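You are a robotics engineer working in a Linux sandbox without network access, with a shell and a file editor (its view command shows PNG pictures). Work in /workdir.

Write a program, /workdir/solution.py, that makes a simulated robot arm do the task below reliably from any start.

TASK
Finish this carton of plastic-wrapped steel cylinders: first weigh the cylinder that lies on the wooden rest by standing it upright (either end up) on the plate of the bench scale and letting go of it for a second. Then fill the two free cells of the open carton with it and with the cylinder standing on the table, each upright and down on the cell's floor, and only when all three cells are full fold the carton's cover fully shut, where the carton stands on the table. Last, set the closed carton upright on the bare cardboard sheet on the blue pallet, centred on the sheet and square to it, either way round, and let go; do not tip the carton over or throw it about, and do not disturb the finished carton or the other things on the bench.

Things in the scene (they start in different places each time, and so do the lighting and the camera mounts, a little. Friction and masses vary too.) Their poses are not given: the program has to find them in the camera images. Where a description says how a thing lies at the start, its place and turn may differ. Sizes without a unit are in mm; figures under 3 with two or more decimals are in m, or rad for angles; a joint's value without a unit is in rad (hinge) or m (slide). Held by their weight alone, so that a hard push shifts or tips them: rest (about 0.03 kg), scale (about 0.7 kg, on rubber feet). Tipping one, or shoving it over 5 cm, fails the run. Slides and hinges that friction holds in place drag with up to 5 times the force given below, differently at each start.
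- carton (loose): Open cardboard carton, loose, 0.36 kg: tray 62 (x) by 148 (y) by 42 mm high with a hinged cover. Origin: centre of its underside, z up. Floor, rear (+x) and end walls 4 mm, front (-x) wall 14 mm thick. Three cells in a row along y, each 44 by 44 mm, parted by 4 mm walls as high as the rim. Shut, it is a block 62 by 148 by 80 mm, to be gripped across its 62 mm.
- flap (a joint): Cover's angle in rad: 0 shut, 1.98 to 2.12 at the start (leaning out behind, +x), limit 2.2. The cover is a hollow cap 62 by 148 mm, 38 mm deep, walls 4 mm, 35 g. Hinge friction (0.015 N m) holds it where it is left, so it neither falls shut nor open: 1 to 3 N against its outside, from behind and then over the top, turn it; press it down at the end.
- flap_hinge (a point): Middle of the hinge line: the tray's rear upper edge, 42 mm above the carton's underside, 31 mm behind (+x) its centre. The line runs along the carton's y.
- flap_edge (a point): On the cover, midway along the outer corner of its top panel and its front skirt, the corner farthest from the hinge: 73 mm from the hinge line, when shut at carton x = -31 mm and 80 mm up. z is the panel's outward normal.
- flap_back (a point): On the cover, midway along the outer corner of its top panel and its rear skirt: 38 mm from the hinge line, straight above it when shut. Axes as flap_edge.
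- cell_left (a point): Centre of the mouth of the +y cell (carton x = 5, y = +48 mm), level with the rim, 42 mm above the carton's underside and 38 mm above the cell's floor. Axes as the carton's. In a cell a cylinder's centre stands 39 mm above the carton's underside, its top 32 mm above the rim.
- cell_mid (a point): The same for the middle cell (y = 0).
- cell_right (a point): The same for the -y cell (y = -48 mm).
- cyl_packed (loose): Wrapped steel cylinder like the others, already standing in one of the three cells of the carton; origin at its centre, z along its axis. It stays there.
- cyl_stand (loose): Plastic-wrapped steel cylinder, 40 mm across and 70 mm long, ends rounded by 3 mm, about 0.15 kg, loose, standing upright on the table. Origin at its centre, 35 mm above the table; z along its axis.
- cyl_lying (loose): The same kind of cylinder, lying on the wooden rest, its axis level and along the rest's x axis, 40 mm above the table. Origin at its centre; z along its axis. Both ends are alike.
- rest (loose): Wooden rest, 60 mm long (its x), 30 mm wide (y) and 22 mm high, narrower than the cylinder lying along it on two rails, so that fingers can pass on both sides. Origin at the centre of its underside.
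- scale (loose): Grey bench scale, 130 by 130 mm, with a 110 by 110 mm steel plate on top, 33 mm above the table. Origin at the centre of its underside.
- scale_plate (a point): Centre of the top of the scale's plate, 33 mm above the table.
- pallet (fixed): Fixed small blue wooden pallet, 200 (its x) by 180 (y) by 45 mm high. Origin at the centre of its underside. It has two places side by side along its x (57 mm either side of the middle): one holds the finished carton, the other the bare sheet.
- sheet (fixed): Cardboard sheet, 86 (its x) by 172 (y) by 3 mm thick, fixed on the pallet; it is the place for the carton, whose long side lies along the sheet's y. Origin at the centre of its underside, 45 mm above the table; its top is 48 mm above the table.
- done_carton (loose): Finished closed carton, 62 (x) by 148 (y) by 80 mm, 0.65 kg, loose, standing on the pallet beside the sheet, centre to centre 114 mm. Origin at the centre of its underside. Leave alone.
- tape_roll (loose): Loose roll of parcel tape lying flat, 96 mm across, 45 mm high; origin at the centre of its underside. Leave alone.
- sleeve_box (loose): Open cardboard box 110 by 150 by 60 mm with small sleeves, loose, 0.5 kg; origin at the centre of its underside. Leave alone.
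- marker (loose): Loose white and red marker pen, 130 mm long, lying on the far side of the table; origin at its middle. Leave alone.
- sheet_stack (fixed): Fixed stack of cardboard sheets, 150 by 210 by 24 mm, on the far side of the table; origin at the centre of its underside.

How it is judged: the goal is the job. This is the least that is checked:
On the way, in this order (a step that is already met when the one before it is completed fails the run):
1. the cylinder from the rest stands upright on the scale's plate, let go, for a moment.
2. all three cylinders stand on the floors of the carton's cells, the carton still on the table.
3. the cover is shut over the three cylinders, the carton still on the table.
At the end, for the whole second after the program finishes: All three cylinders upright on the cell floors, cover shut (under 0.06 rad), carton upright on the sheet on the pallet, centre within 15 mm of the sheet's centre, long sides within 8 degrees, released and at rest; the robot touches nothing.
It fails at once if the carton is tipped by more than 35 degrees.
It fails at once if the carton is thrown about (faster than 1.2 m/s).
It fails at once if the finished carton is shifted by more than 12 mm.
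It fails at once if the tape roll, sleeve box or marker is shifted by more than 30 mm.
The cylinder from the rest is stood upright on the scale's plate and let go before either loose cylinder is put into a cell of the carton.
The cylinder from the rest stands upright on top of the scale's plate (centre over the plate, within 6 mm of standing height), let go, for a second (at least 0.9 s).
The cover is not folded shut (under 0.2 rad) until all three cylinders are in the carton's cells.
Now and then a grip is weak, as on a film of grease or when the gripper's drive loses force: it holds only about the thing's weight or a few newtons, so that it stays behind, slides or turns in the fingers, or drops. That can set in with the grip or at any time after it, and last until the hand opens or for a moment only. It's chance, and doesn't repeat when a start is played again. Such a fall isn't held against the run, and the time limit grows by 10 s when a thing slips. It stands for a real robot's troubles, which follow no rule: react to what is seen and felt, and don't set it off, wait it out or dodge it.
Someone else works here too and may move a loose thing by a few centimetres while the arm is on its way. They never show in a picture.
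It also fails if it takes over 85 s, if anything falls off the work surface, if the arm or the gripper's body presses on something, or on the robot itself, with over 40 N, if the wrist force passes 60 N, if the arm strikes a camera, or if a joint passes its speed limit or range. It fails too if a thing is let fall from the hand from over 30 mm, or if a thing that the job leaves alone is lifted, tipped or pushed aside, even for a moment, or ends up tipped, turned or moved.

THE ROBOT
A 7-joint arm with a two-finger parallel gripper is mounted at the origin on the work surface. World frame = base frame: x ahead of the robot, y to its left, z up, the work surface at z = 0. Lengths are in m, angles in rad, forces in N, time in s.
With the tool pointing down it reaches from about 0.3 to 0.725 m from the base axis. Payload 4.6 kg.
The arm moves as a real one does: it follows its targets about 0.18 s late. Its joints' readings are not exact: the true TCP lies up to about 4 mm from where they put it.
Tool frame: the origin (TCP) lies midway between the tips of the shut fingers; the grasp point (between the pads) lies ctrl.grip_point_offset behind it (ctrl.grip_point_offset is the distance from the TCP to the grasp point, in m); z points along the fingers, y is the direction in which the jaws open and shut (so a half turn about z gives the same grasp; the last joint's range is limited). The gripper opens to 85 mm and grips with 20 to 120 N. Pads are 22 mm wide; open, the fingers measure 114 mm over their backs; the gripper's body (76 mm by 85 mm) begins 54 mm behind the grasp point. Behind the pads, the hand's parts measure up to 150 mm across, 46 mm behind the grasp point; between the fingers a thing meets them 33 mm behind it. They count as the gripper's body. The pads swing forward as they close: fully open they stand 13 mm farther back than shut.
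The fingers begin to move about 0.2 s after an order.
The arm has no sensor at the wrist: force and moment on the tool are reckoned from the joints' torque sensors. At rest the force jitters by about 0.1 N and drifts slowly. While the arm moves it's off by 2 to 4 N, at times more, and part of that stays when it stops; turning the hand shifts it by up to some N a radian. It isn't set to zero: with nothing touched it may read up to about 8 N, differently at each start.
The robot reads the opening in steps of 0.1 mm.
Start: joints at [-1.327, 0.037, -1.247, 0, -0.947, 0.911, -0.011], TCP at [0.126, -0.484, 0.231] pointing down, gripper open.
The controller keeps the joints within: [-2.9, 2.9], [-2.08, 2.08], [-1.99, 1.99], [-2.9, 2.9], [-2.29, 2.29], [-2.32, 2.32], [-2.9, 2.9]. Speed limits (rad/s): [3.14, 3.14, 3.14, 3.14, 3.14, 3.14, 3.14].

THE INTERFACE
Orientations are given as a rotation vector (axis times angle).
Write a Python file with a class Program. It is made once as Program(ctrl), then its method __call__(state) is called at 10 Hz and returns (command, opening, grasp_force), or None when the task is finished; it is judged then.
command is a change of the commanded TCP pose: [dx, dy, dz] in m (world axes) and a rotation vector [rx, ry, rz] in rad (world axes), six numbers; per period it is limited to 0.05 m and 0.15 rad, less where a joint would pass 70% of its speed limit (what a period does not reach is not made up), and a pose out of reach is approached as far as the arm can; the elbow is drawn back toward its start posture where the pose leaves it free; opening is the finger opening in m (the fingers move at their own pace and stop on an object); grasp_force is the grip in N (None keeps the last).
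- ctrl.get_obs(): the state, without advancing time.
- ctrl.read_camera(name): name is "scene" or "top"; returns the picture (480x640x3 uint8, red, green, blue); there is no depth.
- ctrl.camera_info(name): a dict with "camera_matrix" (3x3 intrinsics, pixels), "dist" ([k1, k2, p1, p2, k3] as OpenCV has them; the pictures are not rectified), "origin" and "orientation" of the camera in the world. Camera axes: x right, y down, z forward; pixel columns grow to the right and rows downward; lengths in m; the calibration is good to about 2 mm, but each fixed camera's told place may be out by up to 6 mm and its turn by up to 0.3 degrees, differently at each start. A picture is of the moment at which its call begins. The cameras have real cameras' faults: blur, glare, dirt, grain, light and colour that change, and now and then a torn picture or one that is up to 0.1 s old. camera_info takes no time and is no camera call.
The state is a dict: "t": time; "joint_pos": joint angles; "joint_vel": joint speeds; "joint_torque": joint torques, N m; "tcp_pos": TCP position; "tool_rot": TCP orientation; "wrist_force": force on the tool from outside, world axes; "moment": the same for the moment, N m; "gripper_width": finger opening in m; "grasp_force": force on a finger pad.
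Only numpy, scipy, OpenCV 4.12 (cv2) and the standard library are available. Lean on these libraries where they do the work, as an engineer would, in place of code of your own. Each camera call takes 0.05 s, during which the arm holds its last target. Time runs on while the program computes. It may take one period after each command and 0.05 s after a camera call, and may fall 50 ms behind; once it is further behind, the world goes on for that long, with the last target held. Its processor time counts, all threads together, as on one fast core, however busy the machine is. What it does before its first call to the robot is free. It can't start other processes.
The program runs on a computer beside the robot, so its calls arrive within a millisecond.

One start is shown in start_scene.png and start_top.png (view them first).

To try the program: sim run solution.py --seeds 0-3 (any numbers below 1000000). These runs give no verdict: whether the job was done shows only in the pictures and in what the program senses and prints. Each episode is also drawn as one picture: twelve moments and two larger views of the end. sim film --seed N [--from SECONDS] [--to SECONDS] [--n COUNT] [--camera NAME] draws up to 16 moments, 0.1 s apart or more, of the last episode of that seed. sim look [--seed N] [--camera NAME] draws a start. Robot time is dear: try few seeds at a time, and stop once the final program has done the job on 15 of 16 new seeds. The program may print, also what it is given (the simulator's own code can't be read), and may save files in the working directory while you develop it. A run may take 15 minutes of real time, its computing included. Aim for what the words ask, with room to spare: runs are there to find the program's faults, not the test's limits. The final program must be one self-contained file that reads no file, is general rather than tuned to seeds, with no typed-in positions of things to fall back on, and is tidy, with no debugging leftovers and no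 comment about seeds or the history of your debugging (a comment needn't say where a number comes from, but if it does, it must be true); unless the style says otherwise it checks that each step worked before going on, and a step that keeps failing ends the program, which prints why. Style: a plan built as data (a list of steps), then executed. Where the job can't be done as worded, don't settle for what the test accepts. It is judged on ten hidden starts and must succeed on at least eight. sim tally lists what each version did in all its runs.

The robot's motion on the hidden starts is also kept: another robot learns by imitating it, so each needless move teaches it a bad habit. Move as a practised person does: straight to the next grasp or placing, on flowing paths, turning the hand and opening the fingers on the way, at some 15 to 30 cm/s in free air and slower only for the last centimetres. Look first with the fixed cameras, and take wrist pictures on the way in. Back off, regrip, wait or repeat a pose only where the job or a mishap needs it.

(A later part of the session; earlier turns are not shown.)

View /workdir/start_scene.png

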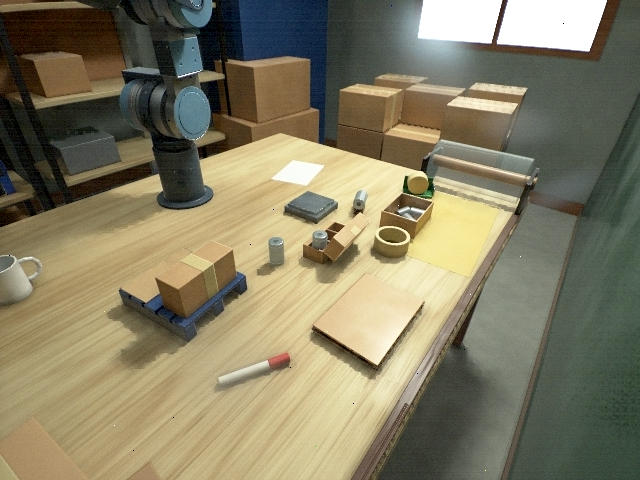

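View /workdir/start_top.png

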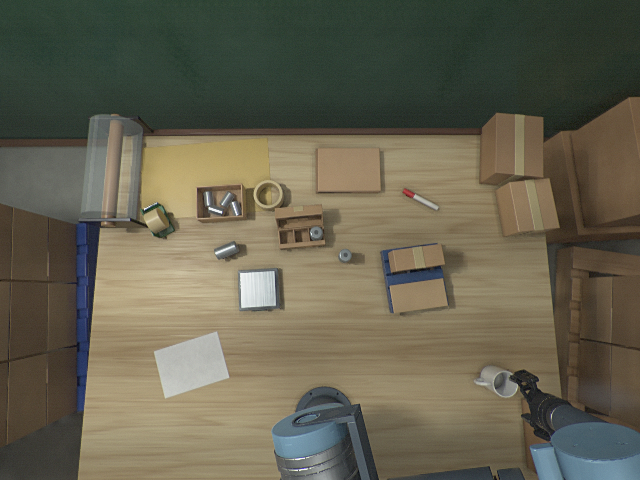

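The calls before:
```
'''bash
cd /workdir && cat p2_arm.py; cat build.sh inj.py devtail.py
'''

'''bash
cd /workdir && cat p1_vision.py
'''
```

```text


# ---------------------------------------------------------------- the arm
#
# A hand pose is [x, y, z, yaw, lean] of the grasp point. The jaws open level, along
# the heading yaw, and the hand leans about that line toward the heading yaw + 90 deg.
# In the hand's axes, x runs along the jaws and z from the fingers to the wrist.

JOINT_AXES = np.array([Z, Y, -Y, Z, -Y, Y])
LINK_OFFSETS = np.array([0.2952 * Z, [0, 0, 0], 0.2773 * Z, [0, 0.0129, 0.2], 0.1958 * Z, 0.1393 * Z])
WRIST_TO_GRASP = 0.349
TOOL_DOWN = np.column_stack([-Y, -X, -Z])
FULLY_OPEN = 0.085

PERIOD = 0.1
SPEED, ACCELERATION, CREEP = 0.28, 0.7, 0.010
METRIC = np.array([1, 1, 1, 0.25, 0.25])   # counts a turn of the hand as path length
BUMP_FORCE = 20.0


def hand_solids(pose, width):
    pos, rot, w = pose[:3], axes_of(pose), width / 2
    tip = 0.013 * (width / FULLY_OPEN) ** 2 - 0.019
    solids = [block(pos, rot, (-0.043, -0.025, 0.054), (0.043, 0.025, 0.075)),
              block(pos, rot, (-0.043, -0.038, 0.075), (0.043, 0.038, 0.15)),
              rod(pos + 0.15 * rot[:, 2], pos + WRIST_TO_GRASP * rot[:, 2], 0.042)]
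    for side in (rot, rot @ turn(Z, np.pi)):
        solids += [block(pos, side, (w, -0.011, tip), (w + 0.015, 0.011, tip + 0.04)),
                   block(pos, side, (w * 0.6, -0.019, tip + 0.04), (w + 0.033, 0.019, 0.09))]
    return solids


def arm_solids(joints):
    """Rough, generous shapes of the links: enough to tell what they hide."""
    pos, rot, places, axes = np.zeros(3), np.eye(3), [], []
    for offset, axis, angle in zip(LINK_OFFSETS, JOINT_AXES, joints):
        pos = pos + rot @ offset
        places.append(pos)
        axes.append(rot[:, 1])
        rot = rot @ turn(axis, angle)
    housings = [rod(places[i] + low * axes[i], places[i] + high * axes[i], radius) for i, low, high, radius
                in ((1, -0.13, 0.08, 0.1), (2, -0.05, 0.15, 0.09), (4, -0.095, 0.1, 0.07), (5, -0.15, 0.04, 0.06))]
    return housings + [rod(places[a], places[b], 0.065) for a, b in ((1, 2), (2, 4), (4, 5))]


def in_arm_range(pose):
    wrist = pose[:3] + WRIST_TO_GRASP * axes_of(pose)[:, 2]
    return np.hypot(*wrist[:2]) > 0.33 and np.linalg.norm(wrist - LINK_OFFSETS[0]) < 0.78


def jaw_yaw(yaw, point):
    """Of the two yaws that give the same grasp, the one well inside the last joint's range."""
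    lowest = heading(point) - 1.15
    return lowest + (yaw - lowest) % np.pi


def shifted(pose, vector):
    return pose + np.r_[vector, 0, 0]


def straight(a, b):
    return np.linspace(a, b, 2 + int(np.linalg.norm((b - a) * METRIC) / 0.002))


def swoop(a, b, leave, arrive, via=(), rise=0.0):
    """A smooth curve of poses that leaves a and arrives at b along the given directions."""
    gap = b[:3] - a[:3]
    bend = min(0.028, 0.3 * np.linalg.norm(gap))
    first, last = a[:3] + bend * leave, b[:3] + bend * arrive
    if rise:
        first[2], last[2] = np.maximum([first[2], last[2]], min(first[2], last[2]) + rise)
    points = np.array([a[:3], first, *via, last, b[:3]])
    knots = np.r_[0, 0, np.linspace(0, 1, len(points) - 1), 1, 1]
    curve = BSpline(knots, points, 2)(np.linspace(0, 1, 160))
    run = np.r_[0, np.cumsum(np.linalg.norm(np.diff(curve, axis=0), axis=1) + 1e-7)]
    share = np.clip((run - run[-1]) / min(run[-1], 0.55) + 1, 0, 1)
    return np.column_stack([curve, a[3:] + np.outer(share ** 2 * (3 - 2 * share), b[3:] - a[3:])])


class Path:
    """Poses with a timing: brisk in free air, easing through bends and into slow zones.

    Slow zones are (from, to, speed), with distances counted back from the end.
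    """

    def __init__(self, *pieces, slow=(), speed=SPEED):
        poses = np.concatenate(pieces)
        run = np.r_[0, np.cumsum(np.linalg.norm(np.diff(poses, axis=0) * METRIC, axis=1) + 1e-9)]
        even = np.linspace(0, run[-1], 3 + int(run[-1] / 0.002))
        self.poses = np.column_stack([np.interp(even, run, column) for column in poses.T])
        self.to_go, step = run[-1] - even, even[1]
        bend = np.linalg.norm(np.diff(self.poses * METRIC, 2, axis=0), axis=1) / step ** 2
        limit = np.r_[0, np.minimum(speed, np.sqrt(ACCELERATION / (bend + 1e-6))), 0]
        for far, near, zone_speed in slow:
            zone = (self.to_go <= far) & (self.to_go >= near)
            limit[zone] = np.minimum(limit[zone], zone_speed)
        gain = 2 * ACCELERATION * even
        speeds = np.sqrt(np.maximum(0, np.minimum(np.minimum.accumulate(limit ** 2 - gain) + gain,
                                                  np.minimum.accumulate((limit ** 2 + gain)[::-1])[::-1] - gain)))
        self.times = np.r_[0, np.cumsum(2 * step / (speeds[1:] + speeds[:-1]))]

    def __call__(self, t):
        return np.array([np.interp(t, self.times, column) for column in self.poses.T])

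    def left(self, t):
        return np.interp(t, self.times, self.to_go)


class Arm:
    """Turns hand poses into commands. Its moves are generators that yield once a period.

    Poses are in the world as the cameras see it; offset is what the joints' readings lack for that.
    """

    def __init__(self, grip_offset):
        self.grip_offset = grip_offset
        self.offset = np.zeros(3)
        self.opening, self.grip_force = FULLY_OPEN, 40.0
        self.held_width = None
        self.target = self.touched_at = None
        self.free_forces = deque(maxlen=8)
        self.next_opening = None

    def sense(self, state):
        self.state, self.time, self.width = state, state["t"], state["gripper_width"]
        rot = Rotation.from_rotvec(state["tool_rot"]).as_matrix() @ TOOL_DOWN.T
        middle = heading(state["tcp_pos"]) + 0.4
        yaw = middle + (heading(rot[:, 0]) - middle + np.pi) % (2 * np.pi) - np.pi
        self.pose = np.r_[state["tcp_pos"] + self.grip_offset * rot[:, 2] + self.offset,
                          yaw, np.arctan2(-rot[2, 1], rot[2, 2])]
        self.force = np.array(state["wrist_force"])
        if self.target is None:
            self.target = self.pose.copy()
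            self.free_forces.append(self.force)

    @property
    def grip_is_weak(self):
        return self.state["grasp_force"] < 0.6 * self.grip_force

    def solids(self):
        return arm_solids(self.state["joint_pos"]) + hand_solids(self.pose, self.width)

    def relocate(self, change):
        """The hand has been found to be this far from where it was thought to be."""
        self.offset = self.offset + change
        self.pose, self.target = shifted(self.pose, change), shifted(self.target, change)

    def open_above(self, height, opening):
        """Have the fingers go to this opening once the hand has risen to the height."""
        self.next_opening = height, opening

    def command(self, pose):
        if self.next_opening and self.pose[2] >= self.next_opening[0]:
            self.opening, self.next_opening = self.next_opening[1], None
        old, new = axes_of(self.target), axes_of(pose)
        move = pose[:3] - self.target[:3] - self.grip_offset * (new[:, 2] - old[:, 2])
        self.target = np.array(pose)
        yield np.r_[move, Rotation.from_matrix(new @ old.T).as_rotvec()], self.opening, self.grip_force
        if self.held_width and self.width < self.held_width - 0.012:
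            self.held_width = None
            raise Mishap("it slipped out of the fingers")

    def wait(self, seconds):
        end = self.time + seconds
        while self.time < end - 1e-6:
            yield from self.command(self.target)

    def settle(self, tolerance=0.001):
        """Let the arm catch up with its target; steer again if the controller cut a command short."""
        for _ in range(3):
            goal, end = self.target, self.time + 0.7
            while self.time < end:
                if np.linalg.norm((self.pose - goal) * METRIC) < tolerance:
                    return
                yield from self.command(goal)
            self.target = self.pose.copy()
            yield from self.follow(Path(straight(self.target, goal)))
        raise Mishap("the hand does not reach its target")

    def follow(self, path, watch=None, feel=0.0, touch=4.0, fingers_by=0.0):
        """Move along a path. Returns whether it ended on a touch from below.

        Over the last stretch, feel, an upward force of touch ends the move. watch is called
        each period with the distance left, and may return a new end pose. The last stretch
        fingers_by is not begun until the fingers are nearly at their opening.
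        """
        t, clock = 0.0, self.time - PERIOD
        shift = wanted = np.zeros(5)
        unloaded, deadline = None, self.time + path.times[-1] + 1.5
        overtime = 2 * bool(feel)
        while t < path.times[-1] or np.any(shift != wanted) or overtime:
            overtime -= bool(overtime and t >= path.times[-1])
            goal = watch(path.left(t)) if watch else None
            if goal is not None:
                wanted = goal - path.poses[-1]
            behind = np.linalg.norm((wanted - shift) * METRIC)
            shift = wanted if behind < 0.012 else shift + (wanted - shift) * 0.012 / behind
            hold = behind >= 0.012 and path.left(t) < 0.1
            if fingers_by and path.left(t) < fingers_by and self.time < deadline:
                if self.next_opening:
                    self.opening, self.next_opening = self.next_opening[1], None
                hold |= abs(self.width - self.opening) > 0.03
            if not hold:
                t += min(self.time - clock, 0.13)
            clock = self.time
            yield from self.command(path(t) + shift)
            if t < 0.35:
                continue   # the force of the last contact is still fading
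            usual = np.median(self.free_forces, axis=0)
            if feel and path.left(t) < feel:
                unloaded = usual[2] if unloaded is None else unloaded
                if self.force[2] - unloaded > touch:
                    self.touched_at = self.pose
                    yield from self.command(shifted(self.pose, 0.001 * Z))
                    return True
            if np.linalg.norm(self.force - usual) > BUMP_FORCE:
                yield from self.command(path(t - 0.35) + shift)
                raise Mishap("the hand bumped into something")
            self.free_forces.append(self.force)
        return False

    def close_on(self, width, force):
        self.opening, self.next_opening, self.grip_force = 0.0, None, force
        for period in range(20):
            before = self.width
            yield from self.command(self.target)
            if period > 3 and abs(before - self.width) < 0.0005:
                break
        if abs(self.width - width) > 0.006:
            raise Mishap(f"the fingers closed to {self.width * 1000:.0f} mm, not {width * 1000:.0f}")
        self.held_width = width

    def let_go(self, opening):
        self.opening, self.held_width = opening, None
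        yield from self.opened(min(self.width + 0.008, opening - 0.002))

    def opened(self, width):
        end = self.time + 1.5
        while self.width < width:
            if self.time > end:
                raise Mishap("the fingers do not open")
            yield from self.command(self.target)
cat p1_vision.py p2_arm.py p3_job.py | grep -v '#DBG' > solution.py; cat p1_vision.py p2_arm.py p3_job.py devtail.py > dev.py

def INJECT(self, st, r):
    a=self.arm; d=self.__dict__.setdefault('inj',{'n':0,'last':None,'t0':0,'cnt':Counter()})
    n=getattr(a,'stepname','')
    if n!=d['last']: d['last']=n; d['t0']=st['t']; d['cnt'][n]+=1
    for (name,k,delay,ticks,w) in FAULTS:
        key=(name,k)
        if n==name and d['cnt'][n]==k and st['t']-d['t0']>=delay and key not in d: d[key]=ticks; d['n']=ticks; d['w']=w; print('INJECT',name,round(st['t'],1))
    if d['n']>0:
        d['n']-=1; return r[0],d['w'],r[2]
    return r


# ---- development logging
import pickle, traceback
_P, _search = Program, search; KEY=[0]
LOG = dict(states=[], looks=[], searches=[], steps=[])
def search(thing, views, others, freedoms, polish=3):
    r = _search(thing, views, others, freedoms, polish)
    if LOG['looks']: LOG['searches'].append((len(LOG['looks'])-1, type(thing).__name__, thing.pose.copy(), r.pose.copy(), r.score, r.seen, len(freedoms), getattr(r,'filled',())))
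    return r
_look = Job.look
def look(self, *names):
    v = _look(self, *names)
    for n, x in zip(names or ['scene'], v): LOG['looks'].append((self.arm.time, n, x.image, self.arm.pose.copy(), self.arm.width, self.arm.state['joint_pos']))
    if len(LOG['looks'])>55: k=len(LOG['looks'])-56; LOG['looks'][k]=LOG['looks'][k][:2]+(None,)+LOG['looks'][k][3:]; LOG['looks'][max(k-1,0)]=LOG['looks'][max(k-1,0)][:2]+(None,)+LOG['looks'][max(k-1,0)][3:]
    LOG['cams'] = {n: (c.eye, c.rot, c.matrix, c.dist) for n, c in self.cameras.items()}
    LOG['first'] = [x.image for x in self.first_views]
    return v
Job.look = look
def wrap(n):
    f = getattr(Job, n)
    def g(self, *a):
        LOG['steps'].append((round(self.arm.time,1), n)); self.arm.stepname = n
        if n in ('recover',): pickle.dump(LOG, open('logs/%d.pkl' % KEY[0], 'wb'))
        return (yield from f(self, *a))
    setattr(Job, n, g)
for n in 'grip_lying stand_on_scale weigh grip_standing put_in_cell fold_cover grip_carton set_on_sheet withdraw recover'.split(): wrap(n)
_rel = Arm.relocate
def rel(self, c):
    LOG['steps'].append((round(self.time,1), 'rel' + str((c*1e3).round(1)))); _rel(self, c)
Arm.relocate = rel
class Program(_P):
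    def __init__(self, ctrl):
        super().__init__(ctrl); self.key = int(ctrl.camera_info('top')['origin'][0]*1e6); KEY[0]=self.key; print('key',self.key)
    def __call__(self, st):
        try: r = super().__call__(st)
        except Exception: traceback.print_exc(); print(traceback.format_exc()); r = None
        a = self.arm
        LOG['states'].append((st, a.pose.copy(), a.target.copy(), getattr(a,'stepname',''), a.opening))
        if r is not None and 'INJECT' in globals(): r = INJECT(self, st, r)
        n = len(LOG['states'])
        if r is None:
            print(' '.join('%s:%s' % s for s in LOG['steps']), 'offset', (a.offset*1e3).round(1))
            pickle.dump(LOG, open('logs/%d.pkl' % self.key, 'wb'))
        elif n % 5 == 0:
            f = open('logs/%d.st' % self.key, 'wb' if n == 5 else 'ab'); pickle.dump(LOG['states'][-5:], f); f.close()
        return r
```

```text
"""Weigh a cylinder, fill and shut the carton, and set it on the pallet.

Things are found by fitting edge models to the two fixed cameras' pictures. The
job is a list of steps (see make_plan); each step checks its result, and after a
mishap the rest of the list is built again from what is then seen.
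"""
from collections import Counter, deque
from dataclasses import dataclass, field
from itertools import product

import cv2
import numpy as np
from scipy.interpolate import BSpline
from scipy.optimize import least_squares
from scipy.spatial.transform import Rotation

cv2.setNumThreads(1)

X, Y, Z = np.eye(3)

# Sizes of the things, in m.
CYL_RADIUS, CYL_HALF = 0.020, 0.035
REST_AXIS_Z, PLATE_Z, PALLET_Z, SHEET_Z = 0.040, 0.033, 0.045, 0.048
CARTON_HALF = np.array([0.031, 0.074])
RIM_Z, CARTON_TOP, FLOOR_Z = 0.042, 0.080, 0.004
CELLS = [np.array([0.005, y, 0.0]) for y in (-0.048, 0.0, 0.048)]
HINGE = np.array([CARTON_HALF[0], 0.0, RIM_Z])
COVER_OPEN = 2.05
REACH = (0.27, 0.76)


def unit(v):
    return v / np.linalg.norm(v, axis=-1, keepdims=True)


def turn(axis, angle):
    return cv2.Rodrigues(np.asarray(axis, float) * angle)[0]


def axes_of(pose):
    """The rotation of a pose [x, y, z, yaw, lean, ...]."""
    return turn(Z, pose[3]) @ turn(X, -pose[4])


def heading(v):
    return np.arctan2(v[1], v[0])


def frame_along(axis):
    """A rotation whose z is the given direction."""
    z = unit(axis)
    x = unit(np.cross(Y if abs(z[1]) < 0.9 else X, z))
    return np.column_stack([x, np.cross(z, x), z])


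def grid(*axes):
    return np.stack(np.meshgrid(*axes, indexing="ij"), -1).reshape(-1, len(axes))


def span(half, step):
    n = int(round(half / step))
    return np.arange(-n, n + 1) * step


# ---------------------------------------------------------------- shapes

@dataclass
class Solid:
    """A box, or a cylinder along its own z."""
    centre: np.ndarray
    rot: np.ndarray
    half: np.ndarray
    is_round: bool = False

    @property
    def height(self):
        return 2 * np.abs(self.rot[2]) @ self.half

    def hides(self, points, eye):
        """Which points this solid hides from the eye."""
        start = (points - self.centre) @ self.rot
        ray = unit(eye - points) @ self.rot + 1e-9
        half = self.half - 0.0006
        a, b = (-half - start) / ray, (half - start) / ray
        enter, leave = np.minimum(a, b).max(1), np.maximum(a, b).min(1)
        if self.is_round:
            square = (ray[:, :2] ** 2).sum(1)
            mid = -(start[:, :2] * ray[:, :2]).sum(1) / square
            chord = mid ** 2 - ((start[:, :2] ** 2).sum(1) - half[0] ** 2) / square
            chord = np.sqrt(np.maximum(chord, 0))
            enter, leave = np.maximum(enter, mid - chord), np.minimum(leave, mid + chord)
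        return leave > np.maximum(enter, 0.001)

    def distance(self, points):
        local = np.abs((points - self.centre) @ self.rot)
        if self.is_round:
            local[:, 0], local[:, 1] = np.hypot(local[:, 0], local[:, 1]), 0
        return np.linalg.norm(np.maximum(local - self.half, 0), axis=1)

    def points(self, n):
        """Points spread through the solid."""
        local = grid(*[np.linspace(-1, 1, n)] * 3)
        if self.is_round:
            local[:, :2] /= np.maximum(np.linalg.norm(local[:, :2], axis=1, keepdims=True), 1)
        return self.centre + local * self.half @ self.rot.T


def block(pos, rot, low, high):
    low, high = np.array(low, float), np.array(high, float)
    return Solid(pos + rot @ (low + high) / 2, rot, (high - low) / 2)


def rod(a, b, radius):
    half = np.array([radius, radius, np.linalg.norm(b - a) / 2])
    return Solid((a + b) / 2, frame_along(b - a), half, True)


def line_samples(a, b, step=0.006):
    """Edge samples: rows of point, tangent and outward direction (zero if not used)."""
    a, b = np.array(a, float), np.array(b, float)
    n = max(2, int(np.linalg.norm(b - a) / step))
    points = a + np.outer((np.arange(n) + 0.5) / n, b - a)
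    return np.stack([points, np.tile(unit(b - a), (n, 1)), np.zeros((n, 3))], 1)


def loop_samples(x0, x1, y0, y1, z, step=0.006):
    corners = [(x0, y0, z), (x1, y0, z), (x1, y1, z), (x0, y1, z)]
    return np.concatenate([line_samples(corners[i - 1], corners[i], step) for i in range(4)])


def box_samples(hx, hy, z0, z1, step=0.006):
    posts = [line_samples((x, y, z0), (x, y, z1), step) for x in (-hx, hx) for y in (-hy, hy)]
    return np.concatenate([loop_samples(-hx, hx, -hy, hy, z, step) for z in (z0, z1)] + posts)


def ring_samples(radius, z, n=28):
    a = np.arange(n) * 2 * np.pi / n
    out = np.column_stack([np.cos(a), np.sin(a), np.zeros(n)])
    return np.stack([radius * out + z * Z, np.cross(Z, out), out], 1)


def placed(samples, pos, rot):
    samples = samples @ rot.T
    samples[:, 0] += pos
    return samples


class Thing:
    """Something with edges and solids. Its pose is [x, y, z, yaw, lean, cover angle].

    Like the hand, it leans about the heading yaw, toward the heading yaw + 90 deg.
    """
    local_edges = None
    local_blocks = ()

    def __init__(self, xy, z=0.0, yaw=0.0, lean=0.0, cover=0.0):
        self.pose = np.array([xy[0], xy[1], z, yaw, lean, cover], float)
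        self.score = self.seen = 0.0

    @property
    def pos(self):
        return self.pose[:3].copy()

    @property
    def rot(self):
        return axes_of(self.pose)

    def at(self, local):
        return self.pos + self.rot @ np.asarray(local, float)

    def moved_to(self, pose):
        other = type(self).__new__(type(self))
        other.__dict__.update(self.__dict__, pose=np.array(pose, float))
        return other

    def edges(self, eye):
        return placed(self.local_edges, self.pos, self.rot)

    def solids(self):
        return [block(self.pos, self.rot, low, high) for low, high in self.local_blocks]


class Cylinder(Thing):
    rings = [ring_samples(CYL_RADIUS - 0.0009, s * (CYL_HALF - 0.0009)) for s in (-1, 1)]

    @property
    def upright(self):
        return abs(self.rot[2, 2]) > 0.95

    def edges(self, eye):
        """The outline as seen from the eye, and the near rim of the visible end."""
        view = unit((eye - self.pos) @ self.rot)
        side = unit(np.cross(Z, view))
        parts = []
        for sign, ring in zip((-1, 1), self.rings):
            line = line_samples(sign * CYL_RADIUS * side - 0.032 * Z,
                                sign * CYL_RADIUS * side + 0.032 * Z, 0.004)
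            line[:, 2] = sign * side
            ring = ring.copy()
            ring[:, 2] = (ring[:, 2] + sign * Z) / np.sqrt(2)
            inner = (ring[:, 0, :2] @ view[:2]) * sign * view[2] > 0
            ring[inner, 2] = 0
            ring[inner & (abs(view[2]) < 0.25), 1] *= 0.1   # seen edge-on, it would count the outline twice
            parts += [line, ring]
        return placed(np.concatenate(parts), self.pos, self.rot)

    def solids(self):
        return [Solid(self.pos, self.rot, np.array([0.0192, 0.0192, 0.0342]), True)]


class Scale(Thing):
    local_edges = np.concatenate([loop_samples(-0.055, 0.055, -0.055, 0.055, PLATE_Z),
                                  box_samples(0.065, 0.065, 0.003, 0.022)])
    local_blocks = [((-0.065, -0.065, 0.003), (0.065, 0.065, 0.022)),
                    ((-0.055, -0.055, 0.022), (0.055, 0.055, PLATE_Z))]


class Rest(Thing):
    local_blocks = [((-0.015, -0.03, 0.0), (0.015, 0.03, 0.022))]


class Pallet(Thing):
    """The pallet with the bare sheet on its +x place and the finished carton on the other."""
    sheet = np.array([0.057, 0.0, SHEET_Z])
    local_edges = np.concatenate([
        loop_samples(-0.1, 0.1, -0.09, 0.09, PALLET_Z, 0.01),
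        loop_samples(0.014, 0.1, -0.086, 0.086, SHEET_Z, 0.008),
        placed(box_samples(*CARTON_HALF, 0.0, CARTON_TOP, 0.008), -0.057 * X + PALLET_Z * Z, np.eye(3))])
    local_blocks = [((-0.1, -0.09, 0.0), (0.1, 0.09, PALLET_Z)),
                    ((-0.088, -0.074, PALLET_Z), (-0.026, 0.074, PALLET_Z + CARTON_TOP))]


class Carton(Thing):
    """The carton being packed; filled lists the cells that hold a cylinder."""
    tray_edges = np.concatenate(
        [box_samples(*CARTON_HALF, 0.0, RIM_Z)]
        + [loop_samples(c[0] - 0.022, c[0] + 0.022, c[1] - 0.022, c[1] + 0.022, RIM_Z, 0.008)
           for c in CELLS])
    cover_edges = placed(box_samples(*CARTON_HALF, RIM_Z, CARTON_TOP), -HINGE, np.eye(3))
    local_blocks = [((-0.031, -0.074, 0.0), (0.031, 0.074, RIM_Z))]
    filled = ()

    @property
    def cover(self):
        return self.pose[5]

    @property
    def cover_rot(self):
        return self.rot @ turn(Y, self.cover)

    def edges(self, eye):
        return np.concatenate([placed(self.tray_edges, self.pos, self.rot),
                               placed(self.cover_edges, self.at(HINGE), self.cover_rot)])

    @property
    def free_cells(self):
        return [cell for cell in range(len(CELLS)) if cell not in self.filled]

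    def cylinder_in(self, cell):
        centre = self.at(CELLS[cell] + (FLOOR_Z + CYL_HALF) * Z)
        return Cylinder(centre, centre[2], *self.pose[3:5])

    def solids(self):
        cover = block(self.at(HINGE), self.cover_rot, (-0.062, -0.074, 0.0), (0.0, 0.074, 0.038))
        return super().solids() + [cover] + [self.cylinder_in(cell).solids()[0] for cell in self.filled]


# ---------------------------------------------------------------- vision

class Camera:
    def __init__(self, info):
        self.matrix = np.array(info["camera_matrix"], float)
        self.dist = np.array(info["dist"], float)
        self.told = np.array(info["origin"], float), Rotation.from_rotvec(info["orientation"]).as_matrix()
        self.correct(np.zeros(6))

    def correct(self, change):
        """Shift and turn the camera away from its told pose."""
        self.eye = self.told[0] + change[:3]
        self.rot = turn(change[3:], 1.0) @ self.told[1]

    def project(self, points):
        local = (np.reshape(points, (-1, 3)) - self.eye) @ self.rot
        return cv2.projectPoints(local, np.zeros(3), np.zeros(3), self.matrix, self.dist)[0][:, 0]

    def on_level(self, pixels, z):
        """Where the rays through these pixels meet the height z."""
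        flat = cv2.undistortPoints(np.reshape(pixels, (-1, 1, 2)).astype(float), self.matrix, self.dist)
        rays = np.column_stack([flat[:, 0], np.ones(len(flat))]) @ self.rot.T
        return self.eye + rays * (z - self.eye[2]) / rays[:, 2:]


def brightness_and_blueness(image):
    """Logarithmic channels. Steel and the pallet are bluer than wood and cardboard."""
    image = image.astype(np.float32) + 12
    return np.log(image @ np.float32([0.3, 0.59, 0.11])), np.log(image[..., 2] / image[..., 0])


@dataclass
class View:
    camera: Camera
    image: np.ndarray
    blockers: list = field(default_factory=list)

    def edge_field(self, low, high):
        """Edge direction (as a doubled angle) and blueness slope of a window, at twice the size."""
        crop = cv2.resize(self.image[low[1]:high[1], low[0]:high[0]], None, fx=2, fy=2,
                          interpolation=cv2.INTER_CUBIC)
        slopes = []
        for channel, blur in zip(brightness_and_blueness(crop), (0.8, 1.6)):
            channel = cv2.GaussianBlur(channel, (0, 0), blur)
            slopes += [cv2.Sobel(channel, -1, dx, 1 - dx, scale=2.5) for dx in (1, 0)]
        gx, gy, bx, by = slopes
        xx, yy, xy = gx * gx + bx * bx, gy * gy + by * by, gx * gy + bx * by
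        strength = np.sqrt(xx + yy + 0.1)
        strength *= np.sqrt(strength)
        blue = np.sqrt(np.sqrt(bx * bx + by * by + 0.1))
        return cv2.merge([(xx - yy) / strength, 2 * xy / strength, bx / blue, by / blue])

    def blobs(self, threshold):
        """Pixel lists of the patches that are bluer than the bench around them."""
        blue = cv2.GaussianBlur(brightness_and_blueness(self.image)[1], (0, 0), 1.0)
        coarse = np.clip(blue[::4, ::4] * 100 + 150, 0, 255).astype(np.uint8)
        around = cv2.resize(cv2.medianBlur(coarse, 25), blue.shape[::-1]) / 100 - 1.5
        mask = cv2.morphologyEx((blue - around > threshold).astype(np.uint8), cv2.MORPH_OPEN,
                                np.ones((3, 3), np.uint8))
        contours = cv2.findContours(mask, cv2.RETR_LIST, cv2.CHAIN_APPROX_NONE)[0]
        return [c[:, 0] for c in contours if cv2.contourArea(c) > 30]


def in_front(thing, solids, eye):
    """The nearby solids between the eye and a thing. Their edges must not be taken for the thing's."""
    body = thing.solids()[0]
    depth = np.linalg.norm(body.centre - eye)
    return [solid for solid in solids
            if 0 < solid.distance(body.centre[None])[0] < 0.2
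            and np.linalg.norm(solid.centre - eye) < depth - 0.01
            and solid.centre[2] + solid.height / 2 > body.centre[2] - body.height / 2 + 0.008]


class EdgeMatch:
    """How well a thing's visible edges lie on a picture's, for small changes of its pose."""

    def __init__(self, thing, view, others, moves, reach):
        camera = view.camera
        edges = thing.edges(camera.eye)
        seen = np.ones(len(edges), bool)
        for solid in thing.solids():
            seen &= ~solid.hides(edges[:, 0], camera.eye)
        self.possible = seen.sum()
        for solid in view.blockers + others:
            seen &= ~solid.hides(edges[:, 0], camera.eye)
        pixels = camera.project(edges[:, 0])
        seen &= (np.abs(pixels - (320, 240)) < (315, 235)).all(1)
        self.weight = 0.0
        if seen.sum() < 6:
            return
        edges, pixels = edges[seen], pixels[seen]
        along, outward = (camera.project(edges[:, 0] + 1e-3 * edges[:, k]) - pixels for k in (1, 2))
        length = np.linalg.norm(along, axis=1)
        normal = along[:, ::-1] * (1, -1) / length[:, None]
        inward = -np.sign((normal * outward).sum(1))[:, None] * normal
        share = length / length.max()
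        self.weights = (share[:, None] * np.column_stack(
            [normal[:, 0] ** 2 - normal[:, 1] ** 2, 2 * normal.prod(1), 0.7 * inward])).astype(np.float32).ravel()
        self.weight = share.sum()
        self.count = seen.sum()
        rates = np.array([camera.project(thing.moved_to(thing.pose + 1e-4 * move).edges(camera.eye)[seen, 0])
                          - pixels for move in moves]) / 1e-4
        margin = np.tensordot(reach, np.abs(rates), 1) + 6
        low = np.maximum((pixels - margin).min(0), 0).astype(int)
        self.field = view.edge_field(low, (pixels + margin).max(0).astype(int))
        for solid in in_front(thing, view.blockers + others, camera.eye):
            outline = cv2.convexHull((2 * (camera.project(solid.points(3)) - low) + 1).astype(np.int32))
            cv2.fillConvexPoly(self.field, outline, 0)
            cv2.polylines(self.field, [outline], True, 0, 5)
        self.pixels = (2 * (pixels - low) + 0.5).astype(np.float32).ravel()
        self.rates = (2 * rates).astype(np.float32).reshape(len(moves), -1)

    def __call__(self, changes):
        where = (self.pixels + changes.astype(np.float32) @ self.rates).reshape(len(changes), -1, 2)
        return cv2.remap(self.field, where, None, cv2.INTER_LINEAR).reshape(len(changes), -1) @ self.weights


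MOVE_X, MOVE_Y, MOVE_Z, MOVE_YAW, MOVE_LEAN, MOVE_COVER = np.eye(6)


def along(direction):
    return np.r_[direction, 0, 0, 0]


def search(thing, views, others, freedoms, polish=3):
    """The best-fitting copy of a thing. Freedoms are (pose change, half range, step) triples.

    The copy's score is its mean edge strength, and its seen the share of its edges not hidden.
    """
    moves = np.array([f[0] for f in freedoms])
    reach, step = np.array([f[1:] for f in freedoms]).T
    solids = [solid for other in others for solid in other.solids()]
    matches = [EdgeMatch(thing, view, solids, moves, reach) for view in views]
    matches = [m for m in matches if m.weight > 0]
    best, total = np.zeros(len(moves)), 0.0
    changes = grid(*map(span, reach, step))
    for _ in range(polish + 1 if matches else 0):
        totals = sum(m(best + changes) for m in matches)
        best, total = best + changes[totals.argmax()], totals.max()
        step = step / 2
        changes = grid(*[(-s, 0, s) for s in step])
    found = thing.moved_to(thing.pose + best @ moves)
    found.score = total / (sum(m.weight for m in matches) + 8)
    found.seen = max((m.count / m.possible for m in matches), default=0.0)
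    return found


def slide(thing, shift, spin=0.0, step=0.004):
    """The freedoms of a thing that slides and turns on a level surface."""
    freedoms = [(MOVE_X, shift, step), (MOVE_Y, shift, step)]
    if spin and not (isinstance(thing, Cylinder) and thing.upright):
        freedoms.append((MOVE_YAW, spin, min(spin, step * (40 if isinstance(thing, Cylinder) else 18))))
    return freedoms


def refine(thing, views, others=(), cover=0.0):
    freedoms = slide(thing, 0.002, 0.03, 0.002) + ([(MOVE_COVER, cover, 0.04)] if cover else [])
    return search(thing, views, others, freedoms, polish=4)


def best_of(things):
    return max(things, key=lambda thing: thing.score)


def within_reach(point, margin=0.0):
    return point[0] > 0.1 and REACH[0] - margin < np.hypot(*point[:2]) < REACH[1] + margin


def patches(view, z, thresholds):
    """Centre, length, width and heading of each bluish patch in reach, taken to lie at height z."""
    for threshold in thresholds:
        for blob in view.blobs(threshold):
            points = view.camera.on_level(blob, z)[:, :2]
            centre, size, angle = cv2.minAreaRect(points.astype(np.float32))
            if within_reach(centre, max(size) / 3):
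                yield np.array(centre), max(size), min(size), np.radians(angle + 90 * (size[0] < size[1]))


def distinct(things, gap):
    """The things in order of score, without those that lie on a better one."""
    kept = []
    for thing in sorted(things, key=lambda thing: -thing.score):
        if all(np.linalg.norm(thing.pos[:2] - k.pos[:2]) > gap for k in kept):
            kept.append(thing)
    return kept


class Mishap(Exception):
    """A step did not work."""


class WeakGrip(Mishap):
    """The pads have lost their force while the thing can still be put back down."""


def confirm(candidates, top, scene, name, others=(), keep=4):
    """Of candidates found from above, the one that the scene camera also shows best."""
    if not candidates:
        raise Mishap(f"cannot find the {name}")
    pairs = []
    for thing in sorted(candidates, key=lambda thing: -thing.score)[:keep]:
        above = refine(thing, [top], others)
        aside = search(above, [scene], others, slide(above, 0.016))
        pairs.append((above, refine(aside, [scene], others)))
    above, aside = max(pairs, key=lambda pair: pair[0].score + pair[1].score)
    if above.score + aside.score < 1.0:
        raise Mishap(f"cannot make out the {name}")
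    return above, aside


def align_cameras(cameras, pairs):
    """Correct both cameras, within their stated errors, until they agree on where things are."""
    marks = [[thing.pos + (0 if isinstance(thing, Cylinder) else 0.045) * Z for thing in pair] for pair in pairs]
    marks = np.array(marks).transpose(1, 0, 2)
    pixels = [camera.project(m) for camera, m in zip(cameras, marks)]
    spread = np.tile(np.repeat([0.003, 0.0025], 3), 2)

    def misfit(v):
        points = marks[0] + np.pad(v[12:].reshape(-1, 2), ((0, 0), (0, 1))) * 0.003
        errors = [v[:12]]
        for camera, change, seen in zip(cameras, (v[:12] * spread).reshape(2, 6), pixels):
            camera.correct(change)
            errors.append((camera.project(points) - seen).ravel() / 0.25)
        return np.concatenate(errors)

    solution = least_squares(misfit, np.zeros(12 + 2 * len(pairs)), loss="soft_l1", f_scale=1.5, ftol=1e-4).x
    misfit(solution)
    return [pair[0].moved_to(pair[0].pose + np.r_[shift * 0.003, 0, 0, 0, 0])
            for pair, shift in zip(pairs, solution[12:].reshape(-1, 2))]


def survey(top, scene):
    """Find everything that the job needs in a pair of pictures with the arm out of the way."""
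    found = list(patches(top, REST_AXIS_Z, (0.07, 0.14, 0.25)))

    pallets = []
    for centre, length, width, angle in patches(top, PALLET_Z, (0.25, 0.45)):
        if 0.15 < length < 0.25 and width > 0.025:
            for thing in (Pallet(centre, yaw=angle + k * np.pi / 2) for k in range(4)):
                pallets.append(search(thing, [top], [], slide(thing, 0.06, 0.1, 0.005), 1))
    pallet = confirm(pallets, top, scene, "pallet", keep=2)

    squares = [Scale(centre, yaw=angle) for centre, length, width, angle in found if 0.1 < width and length < 0.18]
    scales = [search(s, [top], [], slide(s, 0.012, 0.14), 1) for s in distinct(squares, 0.008)]
    if not scales or best_of(scales).score < 0.8:   # its patch may have run together with a neighbour's
        for (centre, length, width, angle), end, yaw in product(found, (-1, 1), span(0.6, 0.3)):
            guess = Scale(centre + end * (length / 2 - 0.07) * turn(Z, angle)[:2, 0], yaw=yaw)
            if 0.1 < width and length < 0.4 and within_reach(guess.pos):
                scales.append(search(guess, [top], [], slide(guess, 0.05, 0.14), 1))
    scale = confirm(distinct([s for s in scales if within_reach(s.pos)], 0.008), top, scene, "scale", keep=2)

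    def on_free_table(point):
        return all(s.distance(np.array([[*point[:2], 0.02]]))[0] > 0.01
                   for s in pallet[0].solids() + scale[0].solids())

    small = [Cylinder(centre, REST_AXIS_Z, angle - np.pi / 2, np.pi / 2) for centre, length, width, angle in found
             if 0.02 < width < 0.07 and length < 0.1 and within_reach(centre) and on_free_table(centre)]
    small = distinct(small, 0.008)
    standing = [Cylinder(top.camera.on_level(top.camera.project(c.pos), 0.055)[0], CYL_HALF) for c in small]
    standing = distinct([search(c, [top], [], slide(c, 0.012), 1) for c in standing], 0.03)

    cartons = []
    for cylinder in standing[:4]:
        for cell, yaw in product(range(3), span(0.75, 0.25)):
            carton = Carton(cylinder.pos - turn(Z, yaw) @ CELLS[cell], yaw=yaw, cover=COVER_OPEN)
            about_cell = MOVE_YAW - along(np.cross(Z, cylinder.pos - carton.pos))
            carton.filled = (cell,)
            cartons.append(search(carton, [top], [], slide(carton, 0.003, step=0.003) + [(about_cell, 0.12, 0.04)], 0))
    carton = confirm(cartons, top, scene, "carton")
    packed = carton[0].cylinder_in(carton[0].filled[0])
    others = [pallet[0], scale[0], carton[0]]

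    stand = confirm([c for c in standing if np.linalg.norm(c.pos - packed.pos) > 0.04],
                    top, scene, "standing cylinder", others)
    small = [c for c in small if min(np.linalg.norm(c.pos - o.pos) for o in (packed, stand[0])) > 0.05]
    lying = confirm(distinct([search(c, [top], [], slide(c, 0.012, 0.3), 1) for c in small], 0.02),
                    top, scene, "lying cylinder", others)

    carton = [refine(c, [view], cover=0.08) for c, view in zip(carton, (top, scene))]
    pairs = [pallet, scale, carton, stand, lying]
    things = align_cameras([top.camera, scene.camera], pairs)
    return [refine(t, [top, scene], [o for o in things if o is not t],
                   cover=0.04 * isinstance(t, Carton)) for t in things]


def new_steel(views, first_views, known, count=8):
    """Places clear of the known solids where the bench looks more like steel than it did at first."""
    places = grid(np.arange(0.05, REACH[1], 0.01), span(REACH[1], 0.01), [0.025])
    clear = np.min([solid.distance(places) for solid in known], axis=0) > 0.005
    radius = np.hypot(*places[:, :2].T)
    places = places[clear & (radius > 0.12) & (radius < REACH[1])]
    gain = np.zeros(len(places))
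    for view, first in zip(views, first_views):
        change = brightness_and_blueness(view.image)[1] - brightness_and_blueness(first.image)[1]
        change = cv2.GaussianBlur(change - np.median(change[::4, ::4]), (0, 0), 3)
        pixels = view.camera.project(places).astype(np.float32)
        seen = cv2.remap(change, pixels[None], None, cv2.INTER_LINEAR)[0]
        for solid in view.blockers:
            grown = Solid(solid.centre, solid.rot, solid.half + 0.012, solid.is_round)
            seen[grown.hides(places, view.camera.eye)] = 0
        gain = np.maximum(gain, seen)
    peaks = []
    while len(peaks) < count and gain.max() > 0.06:
        peaks.append(places[gain.argmax()])
        gain[np.linalg.norm(places - peaks[-1], axis=1) < 0.045] = 0
    return peaks
```

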